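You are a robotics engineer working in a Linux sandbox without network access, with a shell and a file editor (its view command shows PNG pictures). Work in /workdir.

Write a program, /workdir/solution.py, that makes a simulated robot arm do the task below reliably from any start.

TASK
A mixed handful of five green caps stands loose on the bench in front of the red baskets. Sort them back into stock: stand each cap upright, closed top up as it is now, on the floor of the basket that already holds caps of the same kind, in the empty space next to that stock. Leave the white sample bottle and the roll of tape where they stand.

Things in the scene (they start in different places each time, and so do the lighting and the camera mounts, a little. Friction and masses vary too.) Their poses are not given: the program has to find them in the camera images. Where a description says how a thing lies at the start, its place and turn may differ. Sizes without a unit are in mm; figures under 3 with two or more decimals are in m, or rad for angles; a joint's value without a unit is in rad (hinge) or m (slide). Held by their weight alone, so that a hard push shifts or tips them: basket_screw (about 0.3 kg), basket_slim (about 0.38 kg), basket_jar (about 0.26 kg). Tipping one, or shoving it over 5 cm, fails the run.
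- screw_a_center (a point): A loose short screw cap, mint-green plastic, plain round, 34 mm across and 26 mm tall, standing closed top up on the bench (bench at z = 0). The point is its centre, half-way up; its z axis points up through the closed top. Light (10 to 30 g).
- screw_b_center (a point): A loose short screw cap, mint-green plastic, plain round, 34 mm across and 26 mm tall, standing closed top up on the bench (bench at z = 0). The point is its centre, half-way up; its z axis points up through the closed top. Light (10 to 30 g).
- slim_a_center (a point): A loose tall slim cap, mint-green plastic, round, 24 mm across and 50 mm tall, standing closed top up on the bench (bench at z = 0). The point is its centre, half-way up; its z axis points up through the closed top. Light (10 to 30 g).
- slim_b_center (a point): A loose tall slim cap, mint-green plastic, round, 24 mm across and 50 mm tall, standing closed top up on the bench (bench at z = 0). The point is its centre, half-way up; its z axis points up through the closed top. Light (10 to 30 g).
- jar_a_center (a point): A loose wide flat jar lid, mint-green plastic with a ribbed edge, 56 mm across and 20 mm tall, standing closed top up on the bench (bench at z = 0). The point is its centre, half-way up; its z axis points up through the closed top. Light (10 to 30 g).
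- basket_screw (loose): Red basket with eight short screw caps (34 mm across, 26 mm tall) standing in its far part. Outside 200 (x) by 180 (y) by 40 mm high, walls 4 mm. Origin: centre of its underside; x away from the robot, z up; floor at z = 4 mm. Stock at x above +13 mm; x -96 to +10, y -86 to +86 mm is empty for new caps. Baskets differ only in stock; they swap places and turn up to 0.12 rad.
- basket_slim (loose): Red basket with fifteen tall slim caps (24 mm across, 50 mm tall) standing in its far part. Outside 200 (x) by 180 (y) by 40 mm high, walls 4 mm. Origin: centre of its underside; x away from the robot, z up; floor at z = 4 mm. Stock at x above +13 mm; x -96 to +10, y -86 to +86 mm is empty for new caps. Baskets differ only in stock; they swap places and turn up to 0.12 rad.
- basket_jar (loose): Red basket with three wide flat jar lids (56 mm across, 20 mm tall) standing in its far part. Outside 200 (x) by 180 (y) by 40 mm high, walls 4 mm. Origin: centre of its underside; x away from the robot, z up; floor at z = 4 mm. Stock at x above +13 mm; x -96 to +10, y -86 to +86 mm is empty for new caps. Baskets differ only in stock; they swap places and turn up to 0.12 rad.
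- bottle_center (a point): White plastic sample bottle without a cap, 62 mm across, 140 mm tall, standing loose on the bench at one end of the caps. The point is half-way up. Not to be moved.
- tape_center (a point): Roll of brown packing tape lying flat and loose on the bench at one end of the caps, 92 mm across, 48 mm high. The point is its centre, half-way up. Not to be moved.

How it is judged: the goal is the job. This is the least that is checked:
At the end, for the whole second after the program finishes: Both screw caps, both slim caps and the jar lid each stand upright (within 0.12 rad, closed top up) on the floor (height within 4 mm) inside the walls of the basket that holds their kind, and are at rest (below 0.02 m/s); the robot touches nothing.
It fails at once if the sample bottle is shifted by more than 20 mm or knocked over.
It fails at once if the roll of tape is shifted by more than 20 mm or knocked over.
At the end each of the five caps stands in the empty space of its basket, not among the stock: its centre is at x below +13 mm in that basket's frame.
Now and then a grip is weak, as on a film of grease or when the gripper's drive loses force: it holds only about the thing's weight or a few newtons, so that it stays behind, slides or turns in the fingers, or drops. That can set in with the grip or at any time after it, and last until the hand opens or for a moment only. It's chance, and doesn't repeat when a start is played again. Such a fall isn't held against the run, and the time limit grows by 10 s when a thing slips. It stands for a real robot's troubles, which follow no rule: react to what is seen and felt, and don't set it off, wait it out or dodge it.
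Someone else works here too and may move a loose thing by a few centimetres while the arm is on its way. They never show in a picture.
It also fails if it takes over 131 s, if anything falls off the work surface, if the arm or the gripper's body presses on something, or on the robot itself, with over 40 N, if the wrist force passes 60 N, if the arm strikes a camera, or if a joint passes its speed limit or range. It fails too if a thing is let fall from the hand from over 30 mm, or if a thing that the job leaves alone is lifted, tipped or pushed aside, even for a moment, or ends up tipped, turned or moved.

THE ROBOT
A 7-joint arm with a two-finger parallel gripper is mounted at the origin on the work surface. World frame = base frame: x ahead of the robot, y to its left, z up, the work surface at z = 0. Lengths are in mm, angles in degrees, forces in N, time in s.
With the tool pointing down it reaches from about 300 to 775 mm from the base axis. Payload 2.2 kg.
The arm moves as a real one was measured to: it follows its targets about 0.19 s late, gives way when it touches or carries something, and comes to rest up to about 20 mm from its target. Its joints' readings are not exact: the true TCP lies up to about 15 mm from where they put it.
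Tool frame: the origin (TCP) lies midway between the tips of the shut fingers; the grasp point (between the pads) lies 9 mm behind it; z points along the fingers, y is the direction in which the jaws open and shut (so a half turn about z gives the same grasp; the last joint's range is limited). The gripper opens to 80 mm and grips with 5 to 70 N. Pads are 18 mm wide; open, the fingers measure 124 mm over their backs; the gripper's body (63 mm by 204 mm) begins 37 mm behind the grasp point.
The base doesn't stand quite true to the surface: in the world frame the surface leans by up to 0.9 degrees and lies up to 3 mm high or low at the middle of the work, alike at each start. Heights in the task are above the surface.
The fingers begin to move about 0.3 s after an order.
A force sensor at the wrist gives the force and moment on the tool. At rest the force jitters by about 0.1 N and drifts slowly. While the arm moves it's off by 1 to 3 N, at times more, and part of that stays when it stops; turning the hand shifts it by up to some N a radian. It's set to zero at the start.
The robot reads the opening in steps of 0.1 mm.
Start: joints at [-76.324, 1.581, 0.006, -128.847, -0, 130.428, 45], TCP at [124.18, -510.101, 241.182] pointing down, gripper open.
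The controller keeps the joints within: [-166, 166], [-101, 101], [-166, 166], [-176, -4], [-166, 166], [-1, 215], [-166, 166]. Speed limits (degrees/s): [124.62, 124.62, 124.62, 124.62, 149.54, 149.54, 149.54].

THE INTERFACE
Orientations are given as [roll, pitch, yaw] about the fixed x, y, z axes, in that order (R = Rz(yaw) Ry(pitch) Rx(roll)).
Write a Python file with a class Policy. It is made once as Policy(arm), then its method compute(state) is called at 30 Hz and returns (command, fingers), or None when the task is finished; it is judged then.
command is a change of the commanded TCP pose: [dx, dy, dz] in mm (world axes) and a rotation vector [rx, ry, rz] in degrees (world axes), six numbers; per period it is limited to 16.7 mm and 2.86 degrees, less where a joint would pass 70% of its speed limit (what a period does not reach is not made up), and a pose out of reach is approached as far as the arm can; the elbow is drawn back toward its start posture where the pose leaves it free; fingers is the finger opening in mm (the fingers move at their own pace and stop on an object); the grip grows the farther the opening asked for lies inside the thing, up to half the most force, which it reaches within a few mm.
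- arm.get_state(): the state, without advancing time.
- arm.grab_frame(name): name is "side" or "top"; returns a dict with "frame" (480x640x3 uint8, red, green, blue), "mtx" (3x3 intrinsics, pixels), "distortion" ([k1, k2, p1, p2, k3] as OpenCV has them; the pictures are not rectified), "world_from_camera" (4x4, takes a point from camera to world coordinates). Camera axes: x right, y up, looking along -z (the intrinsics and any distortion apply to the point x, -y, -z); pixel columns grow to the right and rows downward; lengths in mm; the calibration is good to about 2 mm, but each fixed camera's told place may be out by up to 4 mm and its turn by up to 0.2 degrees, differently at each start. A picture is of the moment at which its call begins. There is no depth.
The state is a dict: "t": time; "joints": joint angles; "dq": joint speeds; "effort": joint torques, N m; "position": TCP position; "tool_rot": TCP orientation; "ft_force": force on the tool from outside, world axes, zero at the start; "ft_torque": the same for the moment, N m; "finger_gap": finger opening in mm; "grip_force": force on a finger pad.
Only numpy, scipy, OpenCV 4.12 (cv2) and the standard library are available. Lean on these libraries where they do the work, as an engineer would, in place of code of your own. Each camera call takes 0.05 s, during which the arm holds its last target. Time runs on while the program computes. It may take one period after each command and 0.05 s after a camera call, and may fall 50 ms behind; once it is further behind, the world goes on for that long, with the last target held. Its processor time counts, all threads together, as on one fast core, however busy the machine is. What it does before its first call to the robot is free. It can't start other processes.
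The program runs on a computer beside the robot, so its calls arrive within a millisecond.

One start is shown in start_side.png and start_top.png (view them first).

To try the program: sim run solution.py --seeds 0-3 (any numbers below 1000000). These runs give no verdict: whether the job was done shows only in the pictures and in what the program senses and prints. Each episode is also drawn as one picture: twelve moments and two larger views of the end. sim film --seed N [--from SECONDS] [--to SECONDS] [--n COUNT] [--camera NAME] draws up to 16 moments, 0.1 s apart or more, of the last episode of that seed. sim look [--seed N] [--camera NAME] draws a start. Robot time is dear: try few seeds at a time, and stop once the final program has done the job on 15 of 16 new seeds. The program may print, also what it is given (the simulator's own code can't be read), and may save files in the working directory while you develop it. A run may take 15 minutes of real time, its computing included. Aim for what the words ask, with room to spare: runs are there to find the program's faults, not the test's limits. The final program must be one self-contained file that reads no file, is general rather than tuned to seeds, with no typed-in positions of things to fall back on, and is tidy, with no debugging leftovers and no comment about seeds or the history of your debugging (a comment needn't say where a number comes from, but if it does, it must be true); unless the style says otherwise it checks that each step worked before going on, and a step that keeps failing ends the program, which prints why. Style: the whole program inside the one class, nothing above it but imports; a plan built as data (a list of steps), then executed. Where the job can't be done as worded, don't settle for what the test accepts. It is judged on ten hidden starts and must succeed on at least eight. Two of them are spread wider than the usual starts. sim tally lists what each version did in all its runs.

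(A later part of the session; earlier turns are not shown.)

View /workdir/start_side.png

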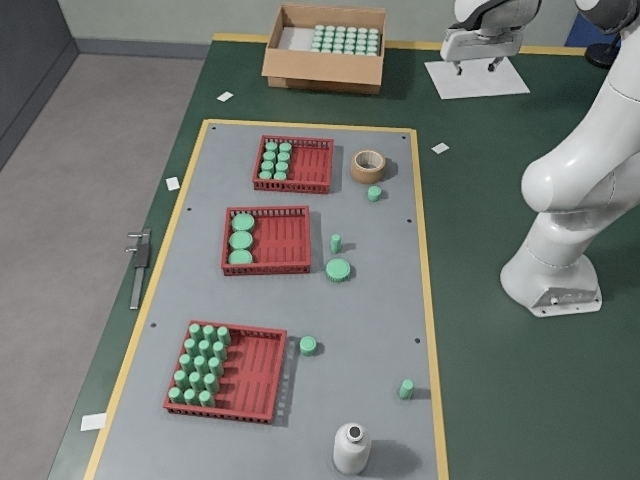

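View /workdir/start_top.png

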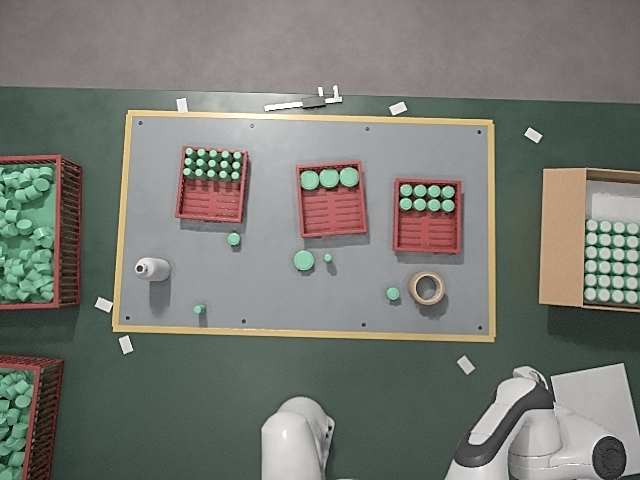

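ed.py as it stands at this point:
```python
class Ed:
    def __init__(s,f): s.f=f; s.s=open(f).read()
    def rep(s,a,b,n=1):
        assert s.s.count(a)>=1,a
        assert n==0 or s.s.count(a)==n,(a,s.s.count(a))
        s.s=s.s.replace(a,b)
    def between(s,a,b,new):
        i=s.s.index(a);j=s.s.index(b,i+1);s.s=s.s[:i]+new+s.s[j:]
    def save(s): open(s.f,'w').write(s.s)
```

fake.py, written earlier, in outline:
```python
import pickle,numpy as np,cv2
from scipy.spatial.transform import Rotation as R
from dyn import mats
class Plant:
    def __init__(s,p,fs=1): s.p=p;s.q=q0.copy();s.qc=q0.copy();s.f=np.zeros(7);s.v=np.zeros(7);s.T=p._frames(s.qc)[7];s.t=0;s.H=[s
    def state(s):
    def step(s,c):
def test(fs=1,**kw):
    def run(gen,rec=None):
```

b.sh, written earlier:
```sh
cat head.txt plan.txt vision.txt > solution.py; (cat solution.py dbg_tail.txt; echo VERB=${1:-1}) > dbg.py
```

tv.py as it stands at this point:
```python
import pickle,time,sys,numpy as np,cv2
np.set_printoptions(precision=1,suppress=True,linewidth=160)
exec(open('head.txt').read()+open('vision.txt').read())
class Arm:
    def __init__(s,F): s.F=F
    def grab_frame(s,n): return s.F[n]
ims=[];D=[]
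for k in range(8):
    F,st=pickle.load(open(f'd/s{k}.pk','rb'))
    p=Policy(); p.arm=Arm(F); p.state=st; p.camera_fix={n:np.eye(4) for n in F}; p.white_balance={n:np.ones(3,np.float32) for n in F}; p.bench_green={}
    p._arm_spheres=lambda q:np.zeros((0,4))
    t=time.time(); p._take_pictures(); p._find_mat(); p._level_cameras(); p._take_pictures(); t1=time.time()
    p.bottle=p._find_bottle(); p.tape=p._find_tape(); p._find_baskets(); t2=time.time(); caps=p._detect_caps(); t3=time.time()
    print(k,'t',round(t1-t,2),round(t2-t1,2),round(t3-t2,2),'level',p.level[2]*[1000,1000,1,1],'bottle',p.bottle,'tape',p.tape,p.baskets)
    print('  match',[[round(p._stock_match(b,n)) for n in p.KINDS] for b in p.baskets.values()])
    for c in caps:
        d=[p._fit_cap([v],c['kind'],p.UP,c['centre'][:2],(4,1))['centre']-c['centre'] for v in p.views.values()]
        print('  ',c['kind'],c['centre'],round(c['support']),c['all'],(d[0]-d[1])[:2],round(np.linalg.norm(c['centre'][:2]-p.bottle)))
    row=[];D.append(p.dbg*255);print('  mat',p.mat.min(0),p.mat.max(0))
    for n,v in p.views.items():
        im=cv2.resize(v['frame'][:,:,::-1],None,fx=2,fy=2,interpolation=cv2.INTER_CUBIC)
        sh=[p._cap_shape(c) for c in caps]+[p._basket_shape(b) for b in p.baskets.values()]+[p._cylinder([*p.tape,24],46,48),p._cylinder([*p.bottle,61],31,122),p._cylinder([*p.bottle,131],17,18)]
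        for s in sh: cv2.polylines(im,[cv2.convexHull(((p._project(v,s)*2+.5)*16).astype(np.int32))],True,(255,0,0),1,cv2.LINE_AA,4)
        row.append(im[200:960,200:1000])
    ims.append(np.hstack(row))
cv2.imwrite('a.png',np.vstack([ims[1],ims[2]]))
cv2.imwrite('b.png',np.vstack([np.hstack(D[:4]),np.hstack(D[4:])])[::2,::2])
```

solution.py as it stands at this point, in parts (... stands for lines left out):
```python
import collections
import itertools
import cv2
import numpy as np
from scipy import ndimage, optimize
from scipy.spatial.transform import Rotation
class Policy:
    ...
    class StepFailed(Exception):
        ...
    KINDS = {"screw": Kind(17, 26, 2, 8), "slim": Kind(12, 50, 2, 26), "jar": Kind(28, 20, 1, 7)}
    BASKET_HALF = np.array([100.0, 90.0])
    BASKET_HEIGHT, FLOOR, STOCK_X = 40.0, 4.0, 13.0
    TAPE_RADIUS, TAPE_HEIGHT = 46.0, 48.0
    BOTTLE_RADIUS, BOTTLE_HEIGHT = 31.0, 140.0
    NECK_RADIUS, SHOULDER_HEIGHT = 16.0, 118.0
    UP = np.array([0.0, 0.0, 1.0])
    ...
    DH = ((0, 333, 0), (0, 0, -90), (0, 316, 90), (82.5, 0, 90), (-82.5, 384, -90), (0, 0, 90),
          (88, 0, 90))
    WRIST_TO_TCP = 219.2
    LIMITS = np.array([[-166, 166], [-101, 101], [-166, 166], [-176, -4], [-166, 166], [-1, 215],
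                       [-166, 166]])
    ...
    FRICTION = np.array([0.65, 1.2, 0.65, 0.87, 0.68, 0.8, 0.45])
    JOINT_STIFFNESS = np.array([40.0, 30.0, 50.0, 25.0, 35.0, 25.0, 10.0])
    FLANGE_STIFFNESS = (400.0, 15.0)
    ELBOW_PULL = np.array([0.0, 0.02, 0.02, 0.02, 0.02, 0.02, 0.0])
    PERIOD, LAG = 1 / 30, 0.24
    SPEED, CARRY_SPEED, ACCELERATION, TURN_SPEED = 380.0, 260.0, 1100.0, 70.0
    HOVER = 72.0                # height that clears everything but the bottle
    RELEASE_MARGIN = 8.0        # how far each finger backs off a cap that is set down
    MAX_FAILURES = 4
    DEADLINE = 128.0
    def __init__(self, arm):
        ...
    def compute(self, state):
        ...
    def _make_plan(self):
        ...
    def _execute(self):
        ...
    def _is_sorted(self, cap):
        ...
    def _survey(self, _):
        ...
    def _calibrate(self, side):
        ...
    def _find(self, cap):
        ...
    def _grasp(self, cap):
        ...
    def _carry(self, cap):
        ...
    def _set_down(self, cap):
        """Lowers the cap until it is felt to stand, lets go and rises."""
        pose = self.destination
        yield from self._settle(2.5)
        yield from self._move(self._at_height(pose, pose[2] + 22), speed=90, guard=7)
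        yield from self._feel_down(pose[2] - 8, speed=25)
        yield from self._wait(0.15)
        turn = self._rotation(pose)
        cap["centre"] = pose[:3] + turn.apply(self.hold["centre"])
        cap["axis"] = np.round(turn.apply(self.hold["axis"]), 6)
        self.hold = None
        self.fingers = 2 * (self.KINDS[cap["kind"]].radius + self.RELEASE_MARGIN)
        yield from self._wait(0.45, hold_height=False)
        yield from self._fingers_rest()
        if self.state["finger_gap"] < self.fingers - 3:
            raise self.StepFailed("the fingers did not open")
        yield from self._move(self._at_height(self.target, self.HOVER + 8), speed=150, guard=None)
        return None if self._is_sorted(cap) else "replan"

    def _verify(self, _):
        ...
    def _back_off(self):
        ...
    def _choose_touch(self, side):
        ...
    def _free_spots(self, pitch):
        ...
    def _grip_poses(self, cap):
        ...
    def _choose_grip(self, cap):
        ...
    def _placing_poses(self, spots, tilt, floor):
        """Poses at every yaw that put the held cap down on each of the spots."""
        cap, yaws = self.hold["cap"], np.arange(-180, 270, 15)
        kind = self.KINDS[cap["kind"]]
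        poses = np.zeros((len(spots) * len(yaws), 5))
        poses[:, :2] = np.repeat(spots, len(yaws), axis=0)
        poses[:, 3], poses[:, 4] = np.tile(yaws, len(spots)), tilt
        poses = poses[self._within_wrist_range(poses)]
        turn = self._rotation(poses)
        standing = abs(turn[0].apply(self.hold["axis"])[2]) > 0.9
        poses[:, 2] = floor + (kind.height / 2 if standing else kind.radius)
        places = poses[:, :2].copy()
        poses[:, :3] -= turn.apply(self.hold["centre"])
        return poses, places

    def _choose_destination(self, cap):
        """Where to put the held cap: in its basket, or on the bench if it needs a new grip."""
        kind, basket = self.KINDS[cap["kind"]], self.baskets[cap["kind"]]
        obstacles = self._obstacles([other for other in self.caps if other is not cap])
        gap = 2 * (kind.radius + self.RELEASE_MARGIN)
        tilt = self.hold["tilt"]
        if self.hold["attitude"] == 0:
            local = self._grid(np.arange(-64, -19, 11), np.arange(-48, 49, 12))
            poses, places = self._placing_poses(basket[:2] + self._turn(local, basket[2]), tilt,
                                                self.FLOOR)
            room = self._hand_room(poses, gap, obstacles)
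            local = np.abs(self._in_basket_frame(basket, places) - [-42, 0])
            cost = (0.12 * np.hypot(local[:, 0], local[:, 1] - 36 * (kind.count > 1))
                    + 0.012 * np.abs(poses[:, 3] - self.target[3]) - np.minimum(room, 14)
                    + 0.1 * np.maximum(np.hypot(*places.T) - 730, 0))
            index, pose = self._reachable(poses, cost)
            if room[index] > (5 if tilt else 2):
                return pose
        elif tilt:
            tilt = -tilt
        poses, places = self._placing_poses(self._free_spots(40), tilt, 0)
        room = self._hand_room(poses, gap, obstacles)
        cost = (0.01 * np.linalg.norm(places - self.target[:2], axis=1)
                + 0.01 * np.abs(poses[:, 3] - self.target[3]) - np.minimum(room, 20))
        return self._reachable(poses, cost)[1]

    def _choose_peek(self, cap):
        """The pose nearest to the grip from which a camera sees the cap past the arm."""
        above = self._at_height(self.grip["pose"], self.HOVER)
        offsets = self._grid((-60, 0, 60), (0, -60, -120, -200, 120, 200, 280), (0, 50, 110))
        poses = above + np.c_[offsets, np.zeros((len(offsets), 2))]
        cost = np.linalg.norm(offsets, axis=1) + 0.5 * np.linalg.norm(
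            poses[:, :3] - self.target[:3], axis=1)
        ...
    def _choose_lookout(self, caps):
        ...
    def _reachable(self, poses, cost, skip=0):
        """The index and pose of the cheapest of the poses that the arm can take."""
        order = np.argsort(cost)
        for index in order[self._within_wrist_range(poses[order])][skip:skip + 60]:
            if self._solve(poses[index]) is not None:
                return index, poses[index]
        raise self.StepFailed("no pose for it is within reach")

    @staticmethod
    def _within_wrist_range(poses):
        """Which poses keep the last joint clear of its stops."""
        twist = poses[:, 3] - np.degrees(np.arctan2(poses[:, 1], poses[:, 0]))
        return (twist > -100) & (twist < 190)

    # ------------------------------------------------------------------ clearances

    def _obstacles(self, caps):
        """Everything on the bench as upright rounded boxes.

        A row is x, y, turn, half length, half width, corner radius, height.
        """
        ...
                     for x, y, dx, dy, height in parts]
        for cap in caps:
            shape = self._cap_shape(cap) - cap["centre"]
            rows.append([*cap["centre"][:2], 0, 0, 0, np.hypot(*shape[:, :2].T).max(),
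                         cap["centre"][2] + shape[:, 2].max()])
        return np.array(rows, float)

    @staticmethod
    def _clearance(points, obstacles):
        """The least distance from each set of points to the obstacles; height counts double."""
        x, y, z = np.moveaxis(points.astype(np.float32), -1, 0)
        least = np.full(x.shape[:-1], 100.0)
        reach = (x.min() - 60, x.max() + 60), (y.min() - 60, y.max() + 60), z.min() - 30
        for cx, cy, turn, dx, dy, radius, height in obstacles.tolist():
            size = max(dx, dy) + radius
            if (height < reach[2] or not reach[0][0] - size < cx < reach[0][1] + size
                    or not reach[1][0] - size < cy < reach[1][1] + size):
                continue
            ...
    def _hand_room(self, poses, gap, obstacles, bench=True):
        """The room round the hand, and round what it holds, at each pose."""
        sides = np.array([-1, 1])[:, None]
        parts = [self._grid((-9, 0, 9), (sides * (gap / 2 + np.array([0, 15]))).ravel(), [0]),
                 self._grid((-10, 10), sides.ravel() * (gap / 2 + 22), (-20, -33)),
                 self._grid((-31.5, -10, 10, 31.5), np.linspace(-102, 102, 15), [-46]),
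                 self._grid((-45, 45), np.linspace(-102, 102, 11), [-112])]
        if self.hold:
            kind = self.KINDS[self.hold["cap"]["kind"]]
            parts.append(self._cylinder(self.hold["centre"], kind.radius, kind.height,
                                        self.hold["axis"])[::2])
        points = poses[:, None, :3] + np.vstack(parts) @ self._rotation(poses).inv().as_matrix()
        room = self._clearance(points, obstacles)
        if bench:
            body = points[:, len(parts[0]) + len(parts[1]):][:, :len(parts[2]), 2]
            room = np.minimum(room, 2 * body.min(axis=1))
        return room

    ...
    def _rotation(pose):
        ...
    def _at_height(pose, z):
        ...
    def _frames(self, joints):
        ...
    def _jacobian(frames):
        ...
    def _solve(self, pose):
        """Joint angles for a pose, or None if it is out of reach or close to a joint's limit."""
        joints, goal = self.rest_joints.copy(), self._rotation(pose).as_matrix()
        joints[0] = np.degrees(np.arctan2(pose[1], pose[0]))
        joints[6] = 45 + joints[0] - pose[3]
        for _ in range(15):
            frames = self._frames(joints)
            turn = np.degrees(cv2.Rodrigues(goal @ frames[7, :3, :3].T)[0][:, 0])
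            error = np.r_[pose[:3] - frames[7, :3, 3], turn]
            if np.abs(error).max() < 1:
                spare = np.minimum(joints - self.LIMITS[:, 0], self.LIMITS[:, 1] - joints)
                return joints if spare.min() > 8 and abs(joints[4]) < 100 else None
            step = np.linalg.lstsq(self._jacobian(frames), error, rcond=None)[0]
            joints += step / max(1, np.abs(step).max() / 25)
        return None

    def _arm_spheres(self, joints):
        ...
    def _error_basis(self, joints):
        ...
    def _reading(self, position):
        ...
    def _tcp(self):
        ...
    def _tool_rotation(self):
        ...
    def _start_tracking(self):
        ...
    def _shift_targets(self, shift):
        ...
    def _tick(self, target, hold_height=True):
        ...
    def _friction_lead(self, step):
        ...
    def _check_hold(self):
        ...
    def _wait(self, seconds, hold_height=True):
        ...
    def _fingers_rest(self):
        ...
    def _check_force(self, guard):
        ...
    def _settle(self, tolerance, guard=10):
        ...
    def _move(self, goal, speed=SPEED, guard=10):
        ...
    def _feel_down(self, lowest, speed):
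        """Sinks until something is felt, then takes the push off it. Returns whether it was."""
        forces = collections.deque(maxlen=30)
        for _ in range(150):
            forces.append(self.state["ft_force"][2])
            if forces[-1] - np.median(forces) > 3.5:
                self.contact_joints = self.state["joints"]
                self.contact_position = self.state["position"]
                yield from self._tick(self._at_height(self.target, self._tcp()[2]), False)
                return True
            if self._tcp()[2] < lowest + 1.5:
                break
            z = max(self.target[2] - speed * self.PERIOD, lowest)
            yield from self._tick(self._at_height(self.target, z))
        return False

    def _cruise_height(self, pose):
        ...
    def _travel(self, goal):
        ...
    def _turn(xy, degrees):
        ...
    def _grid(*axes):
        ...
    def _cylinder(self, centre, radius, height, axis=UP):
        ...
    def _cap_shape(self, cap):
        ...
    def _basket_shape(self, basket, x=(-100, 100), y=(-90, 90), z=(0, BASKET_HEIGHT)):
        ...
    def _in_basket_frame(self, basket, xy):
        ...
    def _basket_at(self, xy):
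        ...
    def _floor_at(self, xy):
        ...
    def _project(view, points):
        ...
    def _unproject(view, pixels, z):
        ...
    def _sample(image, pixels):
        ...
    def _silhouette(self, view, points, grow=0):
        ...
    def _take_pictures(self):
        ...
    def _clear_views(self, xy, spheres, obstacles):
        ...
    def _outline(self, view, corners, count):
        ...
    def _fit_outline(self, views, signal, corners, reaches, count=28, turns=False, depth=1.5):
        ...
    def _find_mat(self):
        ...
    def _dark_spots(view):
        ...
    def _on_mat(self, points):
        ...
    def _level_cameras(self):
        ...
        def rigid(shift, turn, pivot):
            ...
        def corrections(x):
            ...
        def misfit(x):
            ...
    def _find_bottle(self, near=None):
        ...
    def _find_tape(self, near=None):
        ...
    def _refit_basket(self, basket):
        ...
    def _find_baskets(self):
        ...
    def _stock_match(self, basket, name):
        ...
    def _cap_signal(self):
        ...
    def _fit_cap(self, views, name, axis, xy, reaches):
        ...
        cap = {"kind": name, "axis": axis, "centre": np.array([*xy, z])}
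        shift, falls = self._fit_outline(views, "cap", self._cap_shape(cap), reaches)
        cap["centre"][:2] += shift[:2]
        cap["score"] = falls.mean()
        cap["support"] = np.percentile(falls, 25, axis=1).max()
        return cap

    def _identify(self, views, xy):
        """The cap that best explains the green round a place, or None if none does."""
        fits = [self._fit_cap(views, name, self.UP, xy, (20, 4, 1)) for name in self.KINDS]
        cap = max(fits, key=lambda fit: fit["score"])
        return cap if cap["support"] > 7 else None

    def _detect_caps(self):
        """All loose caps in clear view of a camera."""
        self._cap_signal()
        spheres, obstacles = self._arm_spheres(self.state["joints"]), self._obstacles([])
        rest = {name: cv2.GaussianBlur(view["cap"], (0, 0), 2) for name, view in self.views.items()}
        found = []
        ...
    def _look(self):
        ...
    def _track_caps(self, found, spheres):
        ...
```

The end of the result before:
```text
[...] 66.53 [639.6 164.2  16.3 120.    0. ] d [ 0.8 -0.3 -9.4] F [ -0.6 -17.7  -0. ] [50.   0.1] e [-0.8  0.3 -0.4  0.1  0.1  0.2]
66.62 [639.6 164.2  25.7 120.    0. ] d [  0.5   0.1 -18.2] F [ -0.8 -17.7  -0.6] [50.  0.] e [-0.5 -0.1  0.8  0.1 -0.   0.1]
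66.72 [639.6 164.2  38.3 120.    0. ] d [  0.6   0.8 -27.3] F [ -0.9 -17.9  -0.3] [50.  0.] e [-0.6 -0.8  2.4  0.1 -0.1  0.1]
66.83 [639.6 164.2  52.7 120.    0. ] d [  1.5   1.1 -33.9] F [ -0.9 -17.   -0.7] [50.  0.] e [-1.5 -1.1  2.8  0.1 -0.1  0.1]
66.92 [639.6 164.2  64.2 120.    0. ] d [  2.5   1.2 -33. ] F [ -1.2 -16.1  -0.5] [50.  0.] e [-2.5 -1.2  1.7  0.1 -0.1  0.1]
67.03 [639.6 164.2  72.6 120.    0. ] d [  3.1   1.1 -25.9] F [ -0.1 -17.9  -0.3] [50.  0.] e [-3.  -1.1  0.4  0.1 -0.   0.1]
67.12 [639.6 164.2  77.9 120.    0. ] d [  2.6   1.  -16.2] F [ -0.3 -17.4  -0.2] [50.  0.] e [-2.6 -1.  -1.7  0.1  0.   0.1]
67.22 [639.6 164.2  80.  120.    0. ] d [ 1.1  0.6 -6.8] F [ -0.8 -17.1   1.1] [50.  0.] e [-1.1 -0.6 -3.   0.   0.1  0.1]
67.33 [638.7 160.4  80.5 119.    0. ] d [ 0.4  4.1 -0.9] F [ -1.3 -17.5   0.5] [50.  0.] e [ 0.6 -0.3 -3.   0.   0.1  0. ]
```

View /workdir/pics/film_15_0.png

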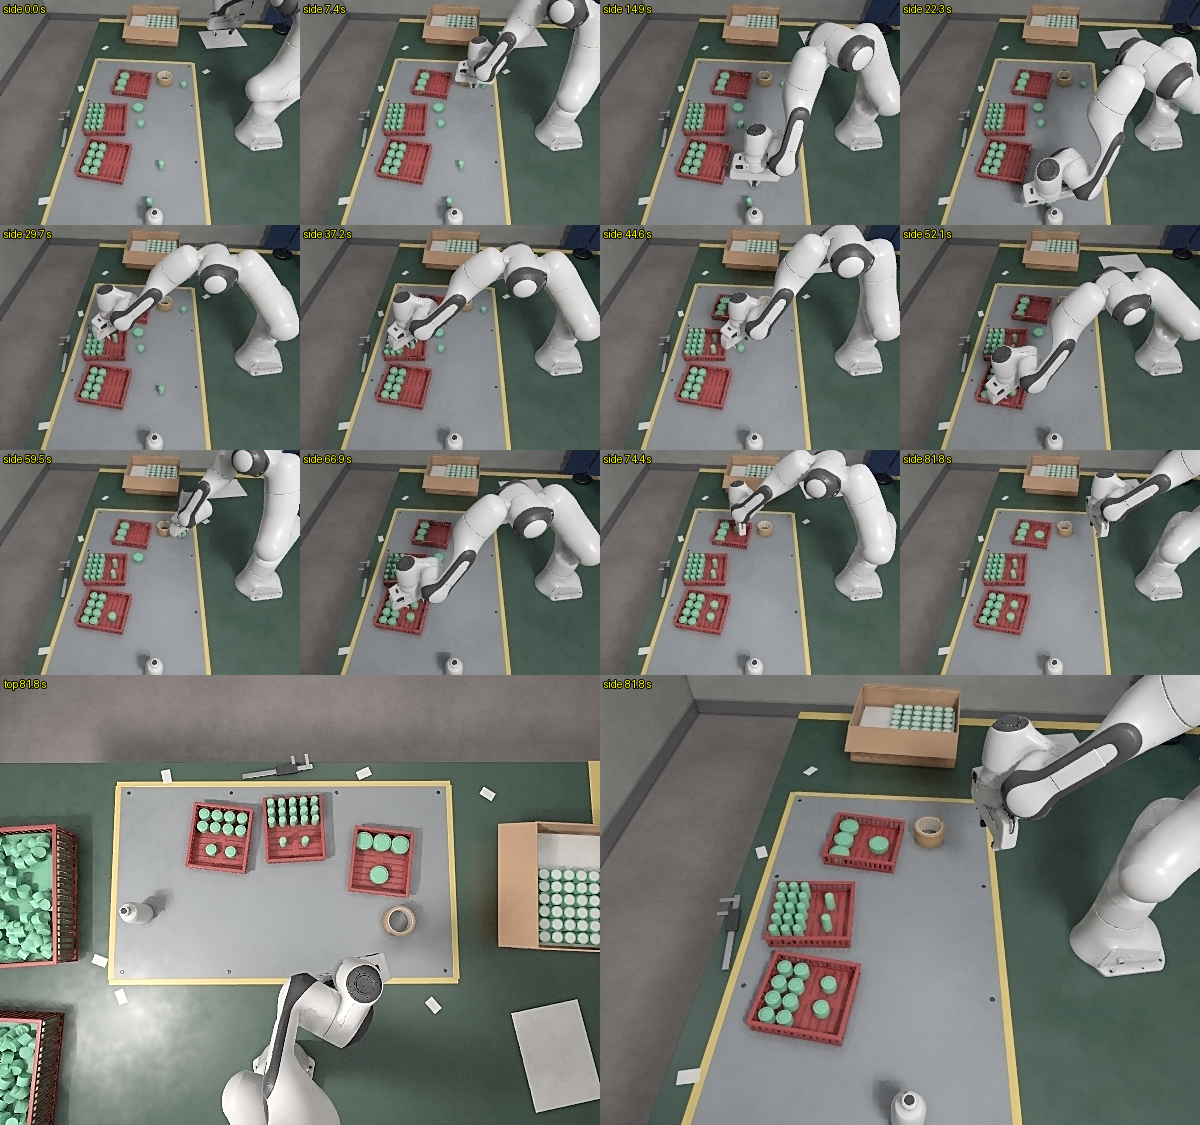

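```bash
cd /workdir; python3 - <<'E'
from ed import Ed
e=Ed('plan.txt')
e.rep("self._feel_down(pose[2] - 8, speed=25)","self._feel_down(pose[2] - 2.5, speed=25)")
e.rep("lowest + 1.5","lowest + 1")
e.rep("self._tcp()[2]), False)","self._tcp()[2] + 1), False)")
e.save()
E
sh b.sh; python3 - <<'E'
from fake import *
exec(open('solution.py').read());p=Policy(None);p.rest_joints=q0.copy()
for r in(340,400,460,520,580,640):
  for az in (0,):
    row=[]
    for lean in range(-180,180,30):
        yaw,tilt=(lean,45) if -100<lean else (lean+180,-45)
        j=p._solve(np.array([r,0,15,yaw,tilt]))
        row.append('     --      ' if j is None else '%4d %4d %4d'%(j[3],j[4],j[5]))
    print(r,'|'.join(row))
# dynamic: swing between tilts
def go(seq):
    p=Policy(None);pl=Plant(p);p.state=pl.state();p._start_tracking();p.forces.append(np.zeros(3));Q=[]
    for g in seq:
        E=[]
        for gen in(p._move(np.array(g,float),260),p._wait(.8)):
          for c in gen:
            pl.step(c);p.state=pl.state();Q.append(pl.q)
            h=np.array(p.targets);E.append(np.linalg.norm([np.interp(pl.t-.24,h[:,0],h[:,k+1])-p._tcp()[k] for k in range(3)]))
        print(g,pl.q,'err',round(max(E),1),round(E[-1],1),round(pl.t,1))
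    print()
go([(450,0,70,0,0),(450,0,70,0,45),(450,0,70,180,-45),(450,0,70,90,0)])
go([(450,0,70,90,0),(450,0,70,90,45),(450,0,70,90,-45),(450,0,70,90,0)])
go([(380,0,70,60,0),(380,0,70,60,45),(380,0,70,120,-45),(380,0,70,90,0)])
E
```

```text
340      --      |     --      |     --      |-149   67  129|-140   40  123|-133   19  117|-131    0  115|-133  -19  117|-140  -40  123|-149  -67  129|     --      |     --      
400      --      |     --      |-148   98  136|-140   64  129|-130   38  119|-121   19  111|-118    0  109|-121  -19  111|-130  -38  119|-140  -64  129|-148  -98  136|     --      
460      --      |     --      |-139   93  140|-130   60  128|-118   37  115|-108   18  105|-104    0  102|-108  -18  105|-118  -37  115|-130  -60  128|-139  -93  140|     --      
520      --      |     --      |-129   86  145|-119   55  127|-105   35  110| -93   17   98| -87    0   93| -93  -17   98|-105  -35  110|-119  -55  127|-129  -86  145|     --      
580      --      |     --      |-119   76  149|-107   51  125| -90   33  105| -73   16   89| -65    0   82| -73  -16   89| -90  -33  105|-107  -51  125|-119  -76  149|     --      
640      --      |-120   33  201|-108   66  150| -93   46  122| -70   31   98| -30   15   70|     --      | -30  -15   70| -70  -31   98| -93  -46  122|-108  -66  150|-120  -33  201
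(450, 0, 70, 0, 0) [ -20.3   14.3   18.  -146.3  -12.6  159.5   53.9] err 8.1 1.6 3.7
(450, 0, 70, 0, 45) [  -8.8   35.     9.4 -108.5   -4.5   98.1   48.7] err 11.9 1.4 5.6
(450, 0, 70, 180, -45) [ -15.1   36.2   16.3 -108.2   -8.    97.6 -128.3] err 7.4 1.6 9.7
(450, 0, 70, 90, 0) [   2.3   13.1   -2.2 -146.8    1.6  159.8  -46.1] err 6.1 1.4 12.4

(450, 0, 70, 90, 0) [ -17.9   14.1   15.8 -146.3  -10.7  159.4  -37.7] err 8.0 1.5 3.7
(450, 0, 70, 90, 45) [  18.    20.9   -4.2 -135.5  -56.5  126.7   16. ] err 6.1 1.8 5.6
(450, 0, 70, 90, -45) [ -33.    19.6   22.7 -138.8   47.   138.9  -97.1] err 9.1 2.4 8.1
(450, 0, 70, 90, 0) [  -0.5   13.3    0.3 -146.5   -8.4  159.7  -37.3] err 4.0 0.6 10.0

(380, 0, 70, 60, 0) [ -16.7    6.1   15.3 -159.3   -5.6  165.   -11.1] err 8.3 0.5 3.5
(380, 0, 70, 60, 45) [   9.7   19.8    3.9 -136.3  -36.5  116.1   27.2] err 7.3 1.2 5.4
(380, 0, 70, 120, -45) [ -14.2   14.     5.2 -142.9   30.   129.6 -100.8] err 11.3 2.0 8.2
(380, 0, 70, 90, 0) [  -1.4    5.9    0.3 -158.5  -16.3  163.4  -29.2] err 7.1 1.3 10.3
```

```bash
cd /workdir; python3 - <<'E'
from ed import Ed
e=Ed('plan.txt')
e.rep("abs(joints[4]) < 100","abs(joints[4]) < 90")
e.rep('''np.linspace(-102, 102, 11), [-112])]
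''','''np.linspace(-102, 102, 11), [-112]),
                 self._cylinder([0, 0, -190], 80, 0)[:20:2],
                 self._cylinder([0, 0, -230], 140, 0)[:20]]
''')
e.rep('''        cost = (0.01 * np.linalg.norm(places - self.target[:2], axis=1)
                + 0.01 * np.abs(poses[:, 3] - self.target[3]) - np.minimum(room, 20))
        return self._reachable(poses, cost)[1]
''','''        cost = (0.01 * np.linalg.norm(places - self.target[:2], axis=1)
                + 0.01 * np.abs(poses[:, 3] - self.target[3]))
        axes = self._rotation(poses).apply(self.hold["axis"])
        if abs(axes[0, 2]) < 0.5:
            # It will lie: its closed end must point away from the base, and leave room to lean.
            heading = np.degrees(np.arctan2(axes[:, 1], axes[:, 0]))
            regrips = np.c_[places, np.full(len(places), 9), heading, np.full(len(places), 45)]
            room = np.minimum(room, self._hand_room(regrips, gap, obstacles))
            cost -= 12 * np.minimum((axes[:, :2] * places).sum(axis=1) / np.hypot(*places.T), 0.3)
        return self._reachable(poses, cost - np.minimum(room, 20))[1]
''')
e.rep('''        poses, places = self._placing_poses(self._free_spots(40), tilt, 0)
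''','''        poses, places = self._placing_poses(self._free_spots(50), tilt, 0)
''')
e.rep('''        poses = poses[self._within_wrist_range(poses)]
''','''        poses = poses[self._suits_wrist(poses)]
''')
e.rep("self._within_wrist_range(poses[order])","self._suits_wrist(poses[order])")
e.between("    def _within_wrist_range","    # ------------------------------------------------------------------ clearances",'''    def _suits_wrist(poses):
        """Which poses keep the last joint off its stops and do not lean far toward the base."""
        twist = poses[:, 3] - np.degrees(np.arctan2(poses[:, 1], poses[:, 0]))
        return (twist > -100) & (twist < 190) & (poses[:, 4] * np.cos(np.radians(twist)) > -14)

''')
e.save()
e=Ed('vision.txt')
e.rep('''        cap = max(fits, key=lambda fit: fit["score"])
''','''        cap = max(fits, key=lambda fit: fit["score"])
        if not any(self._stands_as_known(cap, known) for known in self.caps) and self.caps:
            for name in self.KINDS:
                lying = [self._fit_cap(views, name, np.r_[self._turn([1, 0], heading), 0],
                                       cap["centre"][:2], (12, 3))
                         for heading in range(0, 180, 10)]
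                fits.append(max(lying, key=lambda fit: fit["score"]))
            cap = max(fits, key=lambda fit: fit["score"])
''')
e.rep('''    def _identify(''','''    @staticmethod
    def _stands_as_known(cap, known):
        return (known["kind"] == cap["kind"] and known["axis"][2] > 0.9 and not known["lost"]
                and np.linalg.norm(known["centre"] - cap["centre"]) < 6)

    def _identify(''')
e.save()
E
sh b.sh; cat dbg.py - > exp.py <<'E'
_D=Policy
class Policy(_D):
    def _track_caps(s,found,sph):
        old=[c['axis'].copy() for c in s.caps]
        _D._track_caps(s,found,sph)
        for c,a in zip(s.caps,old):
            if c['axis']@a<-.3: c['axis']=-c['axis']
    def _make_plan(s):
        if len(s.arm_evidence)==3 and not hasattr(s,'flip'):
            s.flip=[c for c in s.caps if c['name'] in('slim 1','screw 1','jar 1')]
            for c in s.flip: c['axis']=-s.UP
        plan=_D._make_plan(s)
        if len(s.arm_evidence)<3: 
            return plan[:3-len(s.arm_evidence)]+[(s._re,None)] if s.caps else plan
        s.turn=getattr(s,'turn',0)+1
        todo=sorted([c for c in s.flip if c['axis'][2]<.9],key=lambda c:c['axis'][2])
        if s.hold: return plan[:2]
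        if not todo or s.state['t']>115: return [(s._pic,None),(s._end,None)]
        return ([(s._pic,None)] if todo[0]['axis'][2]>-.5 and not hasattr(s,'p1') else [])+[(f,todo[0]) for f in(s._find,s._grasp,s._carry,s._set_down)]
    def _re(s,_):
        yield from s._wait(.05); return 'replan'
    def _end(s,_):
        yield from s._wait(.05); return 'done'
    def _pic(s,_):
        s.p1=1
        yield from s._travel(s._choose_lookout(s.caps)); yield from s._wait(.3); s._look()
        print('pic',len(s.S)-1,[(c['name'],c['centre'],c['axis'],c['seen']) for c in s.flip])
E
sim run exp.py --seeds 3
```

```text
seed 3: ran (81.42 s, 2.05 s of it while the program computed)
  peaks (forces smoothed over 0.04 s; joint_speed as a share of its limit): {'wrist_N': 11.03, 'joint_speed': 0.71}; upsets: ['screw_a was moved 25 mm at 2.9 s']
  printed:
    0.0-0.1 _survey  bottle [418. 389.] screw 1[512.1  -0.3] screw 2[439.3 217.3] slim 1[ 453.6 -129.6] slim 2[409.5 107.9] jar 1[ 452.3 -310.7]
    0.1-6.8 _calibrate  [ 391.4 -226.2   12.2   86.9    0. ] err [-5.3 -3.5 -4.8] pred [0. 0. 0.] fit [-5.3 -3.4 -4.7]
    6.8-11.6 _calibrate  [365.7   3.6  12.8  83.4  -4.1] err [-5.4 -2.2 -4.5] pred [-4.2 -4.2 -4.3] fit [-5.1 -2.8 -4.4]
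    11.6-16.2 _calibrate  [381.6 181.9  14.1  82.8 -11.9] err [-5.  -3.2 -5.6] pred [-4.9 -2.7 -4.4] fit [-5.  -3.1 -5.2]
    16.3-19.0 _find screw 1 [499.3  21.2  13. ] [-0. -0. -1.] [10.6  0.  45. ] room 36 gap 62.0 peek [ 72.8 -21.5  61.4]
    19.0-22.7 _grasp screw 1 err [ 0.3 -0.  -0.4] gap 33.4 F 35
    22.7-26.2 _carry screw 1 [ 332.2 -100.5   10.6   75.   -45. ]
    27.9 s: set_down screw 1 failed: the hand stays 14 mm from its target
    27.9-28.1 _carry screw 1 [ 332.2 -100.5   10.6   75.   -45. ]
    28.1-33.2 _set_down screw 1 felt (False, array([ 0.2,  0. , -1.9]))
    33.2-34.2 _find slim 1 [ 453.4 -128.7   25. ] [-0. -0. -1.] [ 28.6  90.  -45. ] room 35 gap 52.0 peek [ 0.6 -1.1 43.4]
    34.2-37.2 _grasp slim 1 err [ 0.7 -0.4 -0.4] gap 23.2 F 35
    37.2-40.3 _carry slim 1 [431.6 -99.1   5.6  90.   45. ]
    40.3-44.2 _set_down slim 1 felt (True, array([ 0.5, -0.1, -1.5]))
    44.2-45.3 _find jar 1 [ 452.1 -310.8   10. ] [-0. -0. -1.] [ 9.6 60.  45. ] room 34 gap 80.0 peek [  0.  120.1  62.4]
    45.3-49.3 _grasp jar 1 err [ 0.4 -0.7  0. ] gap 55.3 F 35
    49.8 s: carry jar 1 failed: the cap slipped out of the fingers
    50.8-52.1 _find jar 1 [ 453.4 -309.4   10. ] [-0. -0. -1.] [ 9.6 60.  45. ] room 34 gap 80.0 peek [-209.8   74.5  180.4]
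    52.1-57.1 _grasp jar 1 err [ 0.6 -0.1  0.6] gap 55.3 F 35
    57.1-59.7 _carry jar 1 [ 481.9 -252.5   21.6   45.   -45. ]
    59.7-63.5 _set_down jar 1 felt (True, array([ 0.5, -0.2, -0.5]))
    pic 13 [('screw 1', array([ 333.4, -100. ,   13. ]), array([0., 0., 1.]), True), ('slim 1', array([432.7, -93.8,  25. ]), array([0., 0., 1.]), True), ('jar 1', array([ 485.7, -247. ,   28. ]), array([0.8, 0.6, 0. ]), True)]
    65.0-66.6 _find jar 1 [ 486.2 -246.5   28. ] [0.8 0.6 0. ] [21.6 40.  45. ] room 30 gap 80.0 peek [-60.5  -0.5 100.4]
    66.6-71.2 _grasp jar 1 err [ 0.5 -0.1  0.8] gap 55.5 F 35
    71.2-74.2 _carry jar 1 [ 484.8 -197.3    9.6   60.   -45. ]
    74.2-78.0 _set_down jar 1 felt (True, array([ 0.6, -0.2,  2.3]))
    pic 16 [('screw 1', array([ 333.4, -100. ,   13. ]), array([0., 0., 1.]), True), ('slim 1', array([432.7, -93.8,  25. ]), array([0., 0., 1.]), True), ('jar 1', array([ 486.4, -198.6,   10. ]), array([0., 0., 1.]), True)]
    80.1 s: all five caps stand in their baskets.
    log 404_35
seed 3 drawn, picture: /workdir/pics/film_16_3.png
1 run
```

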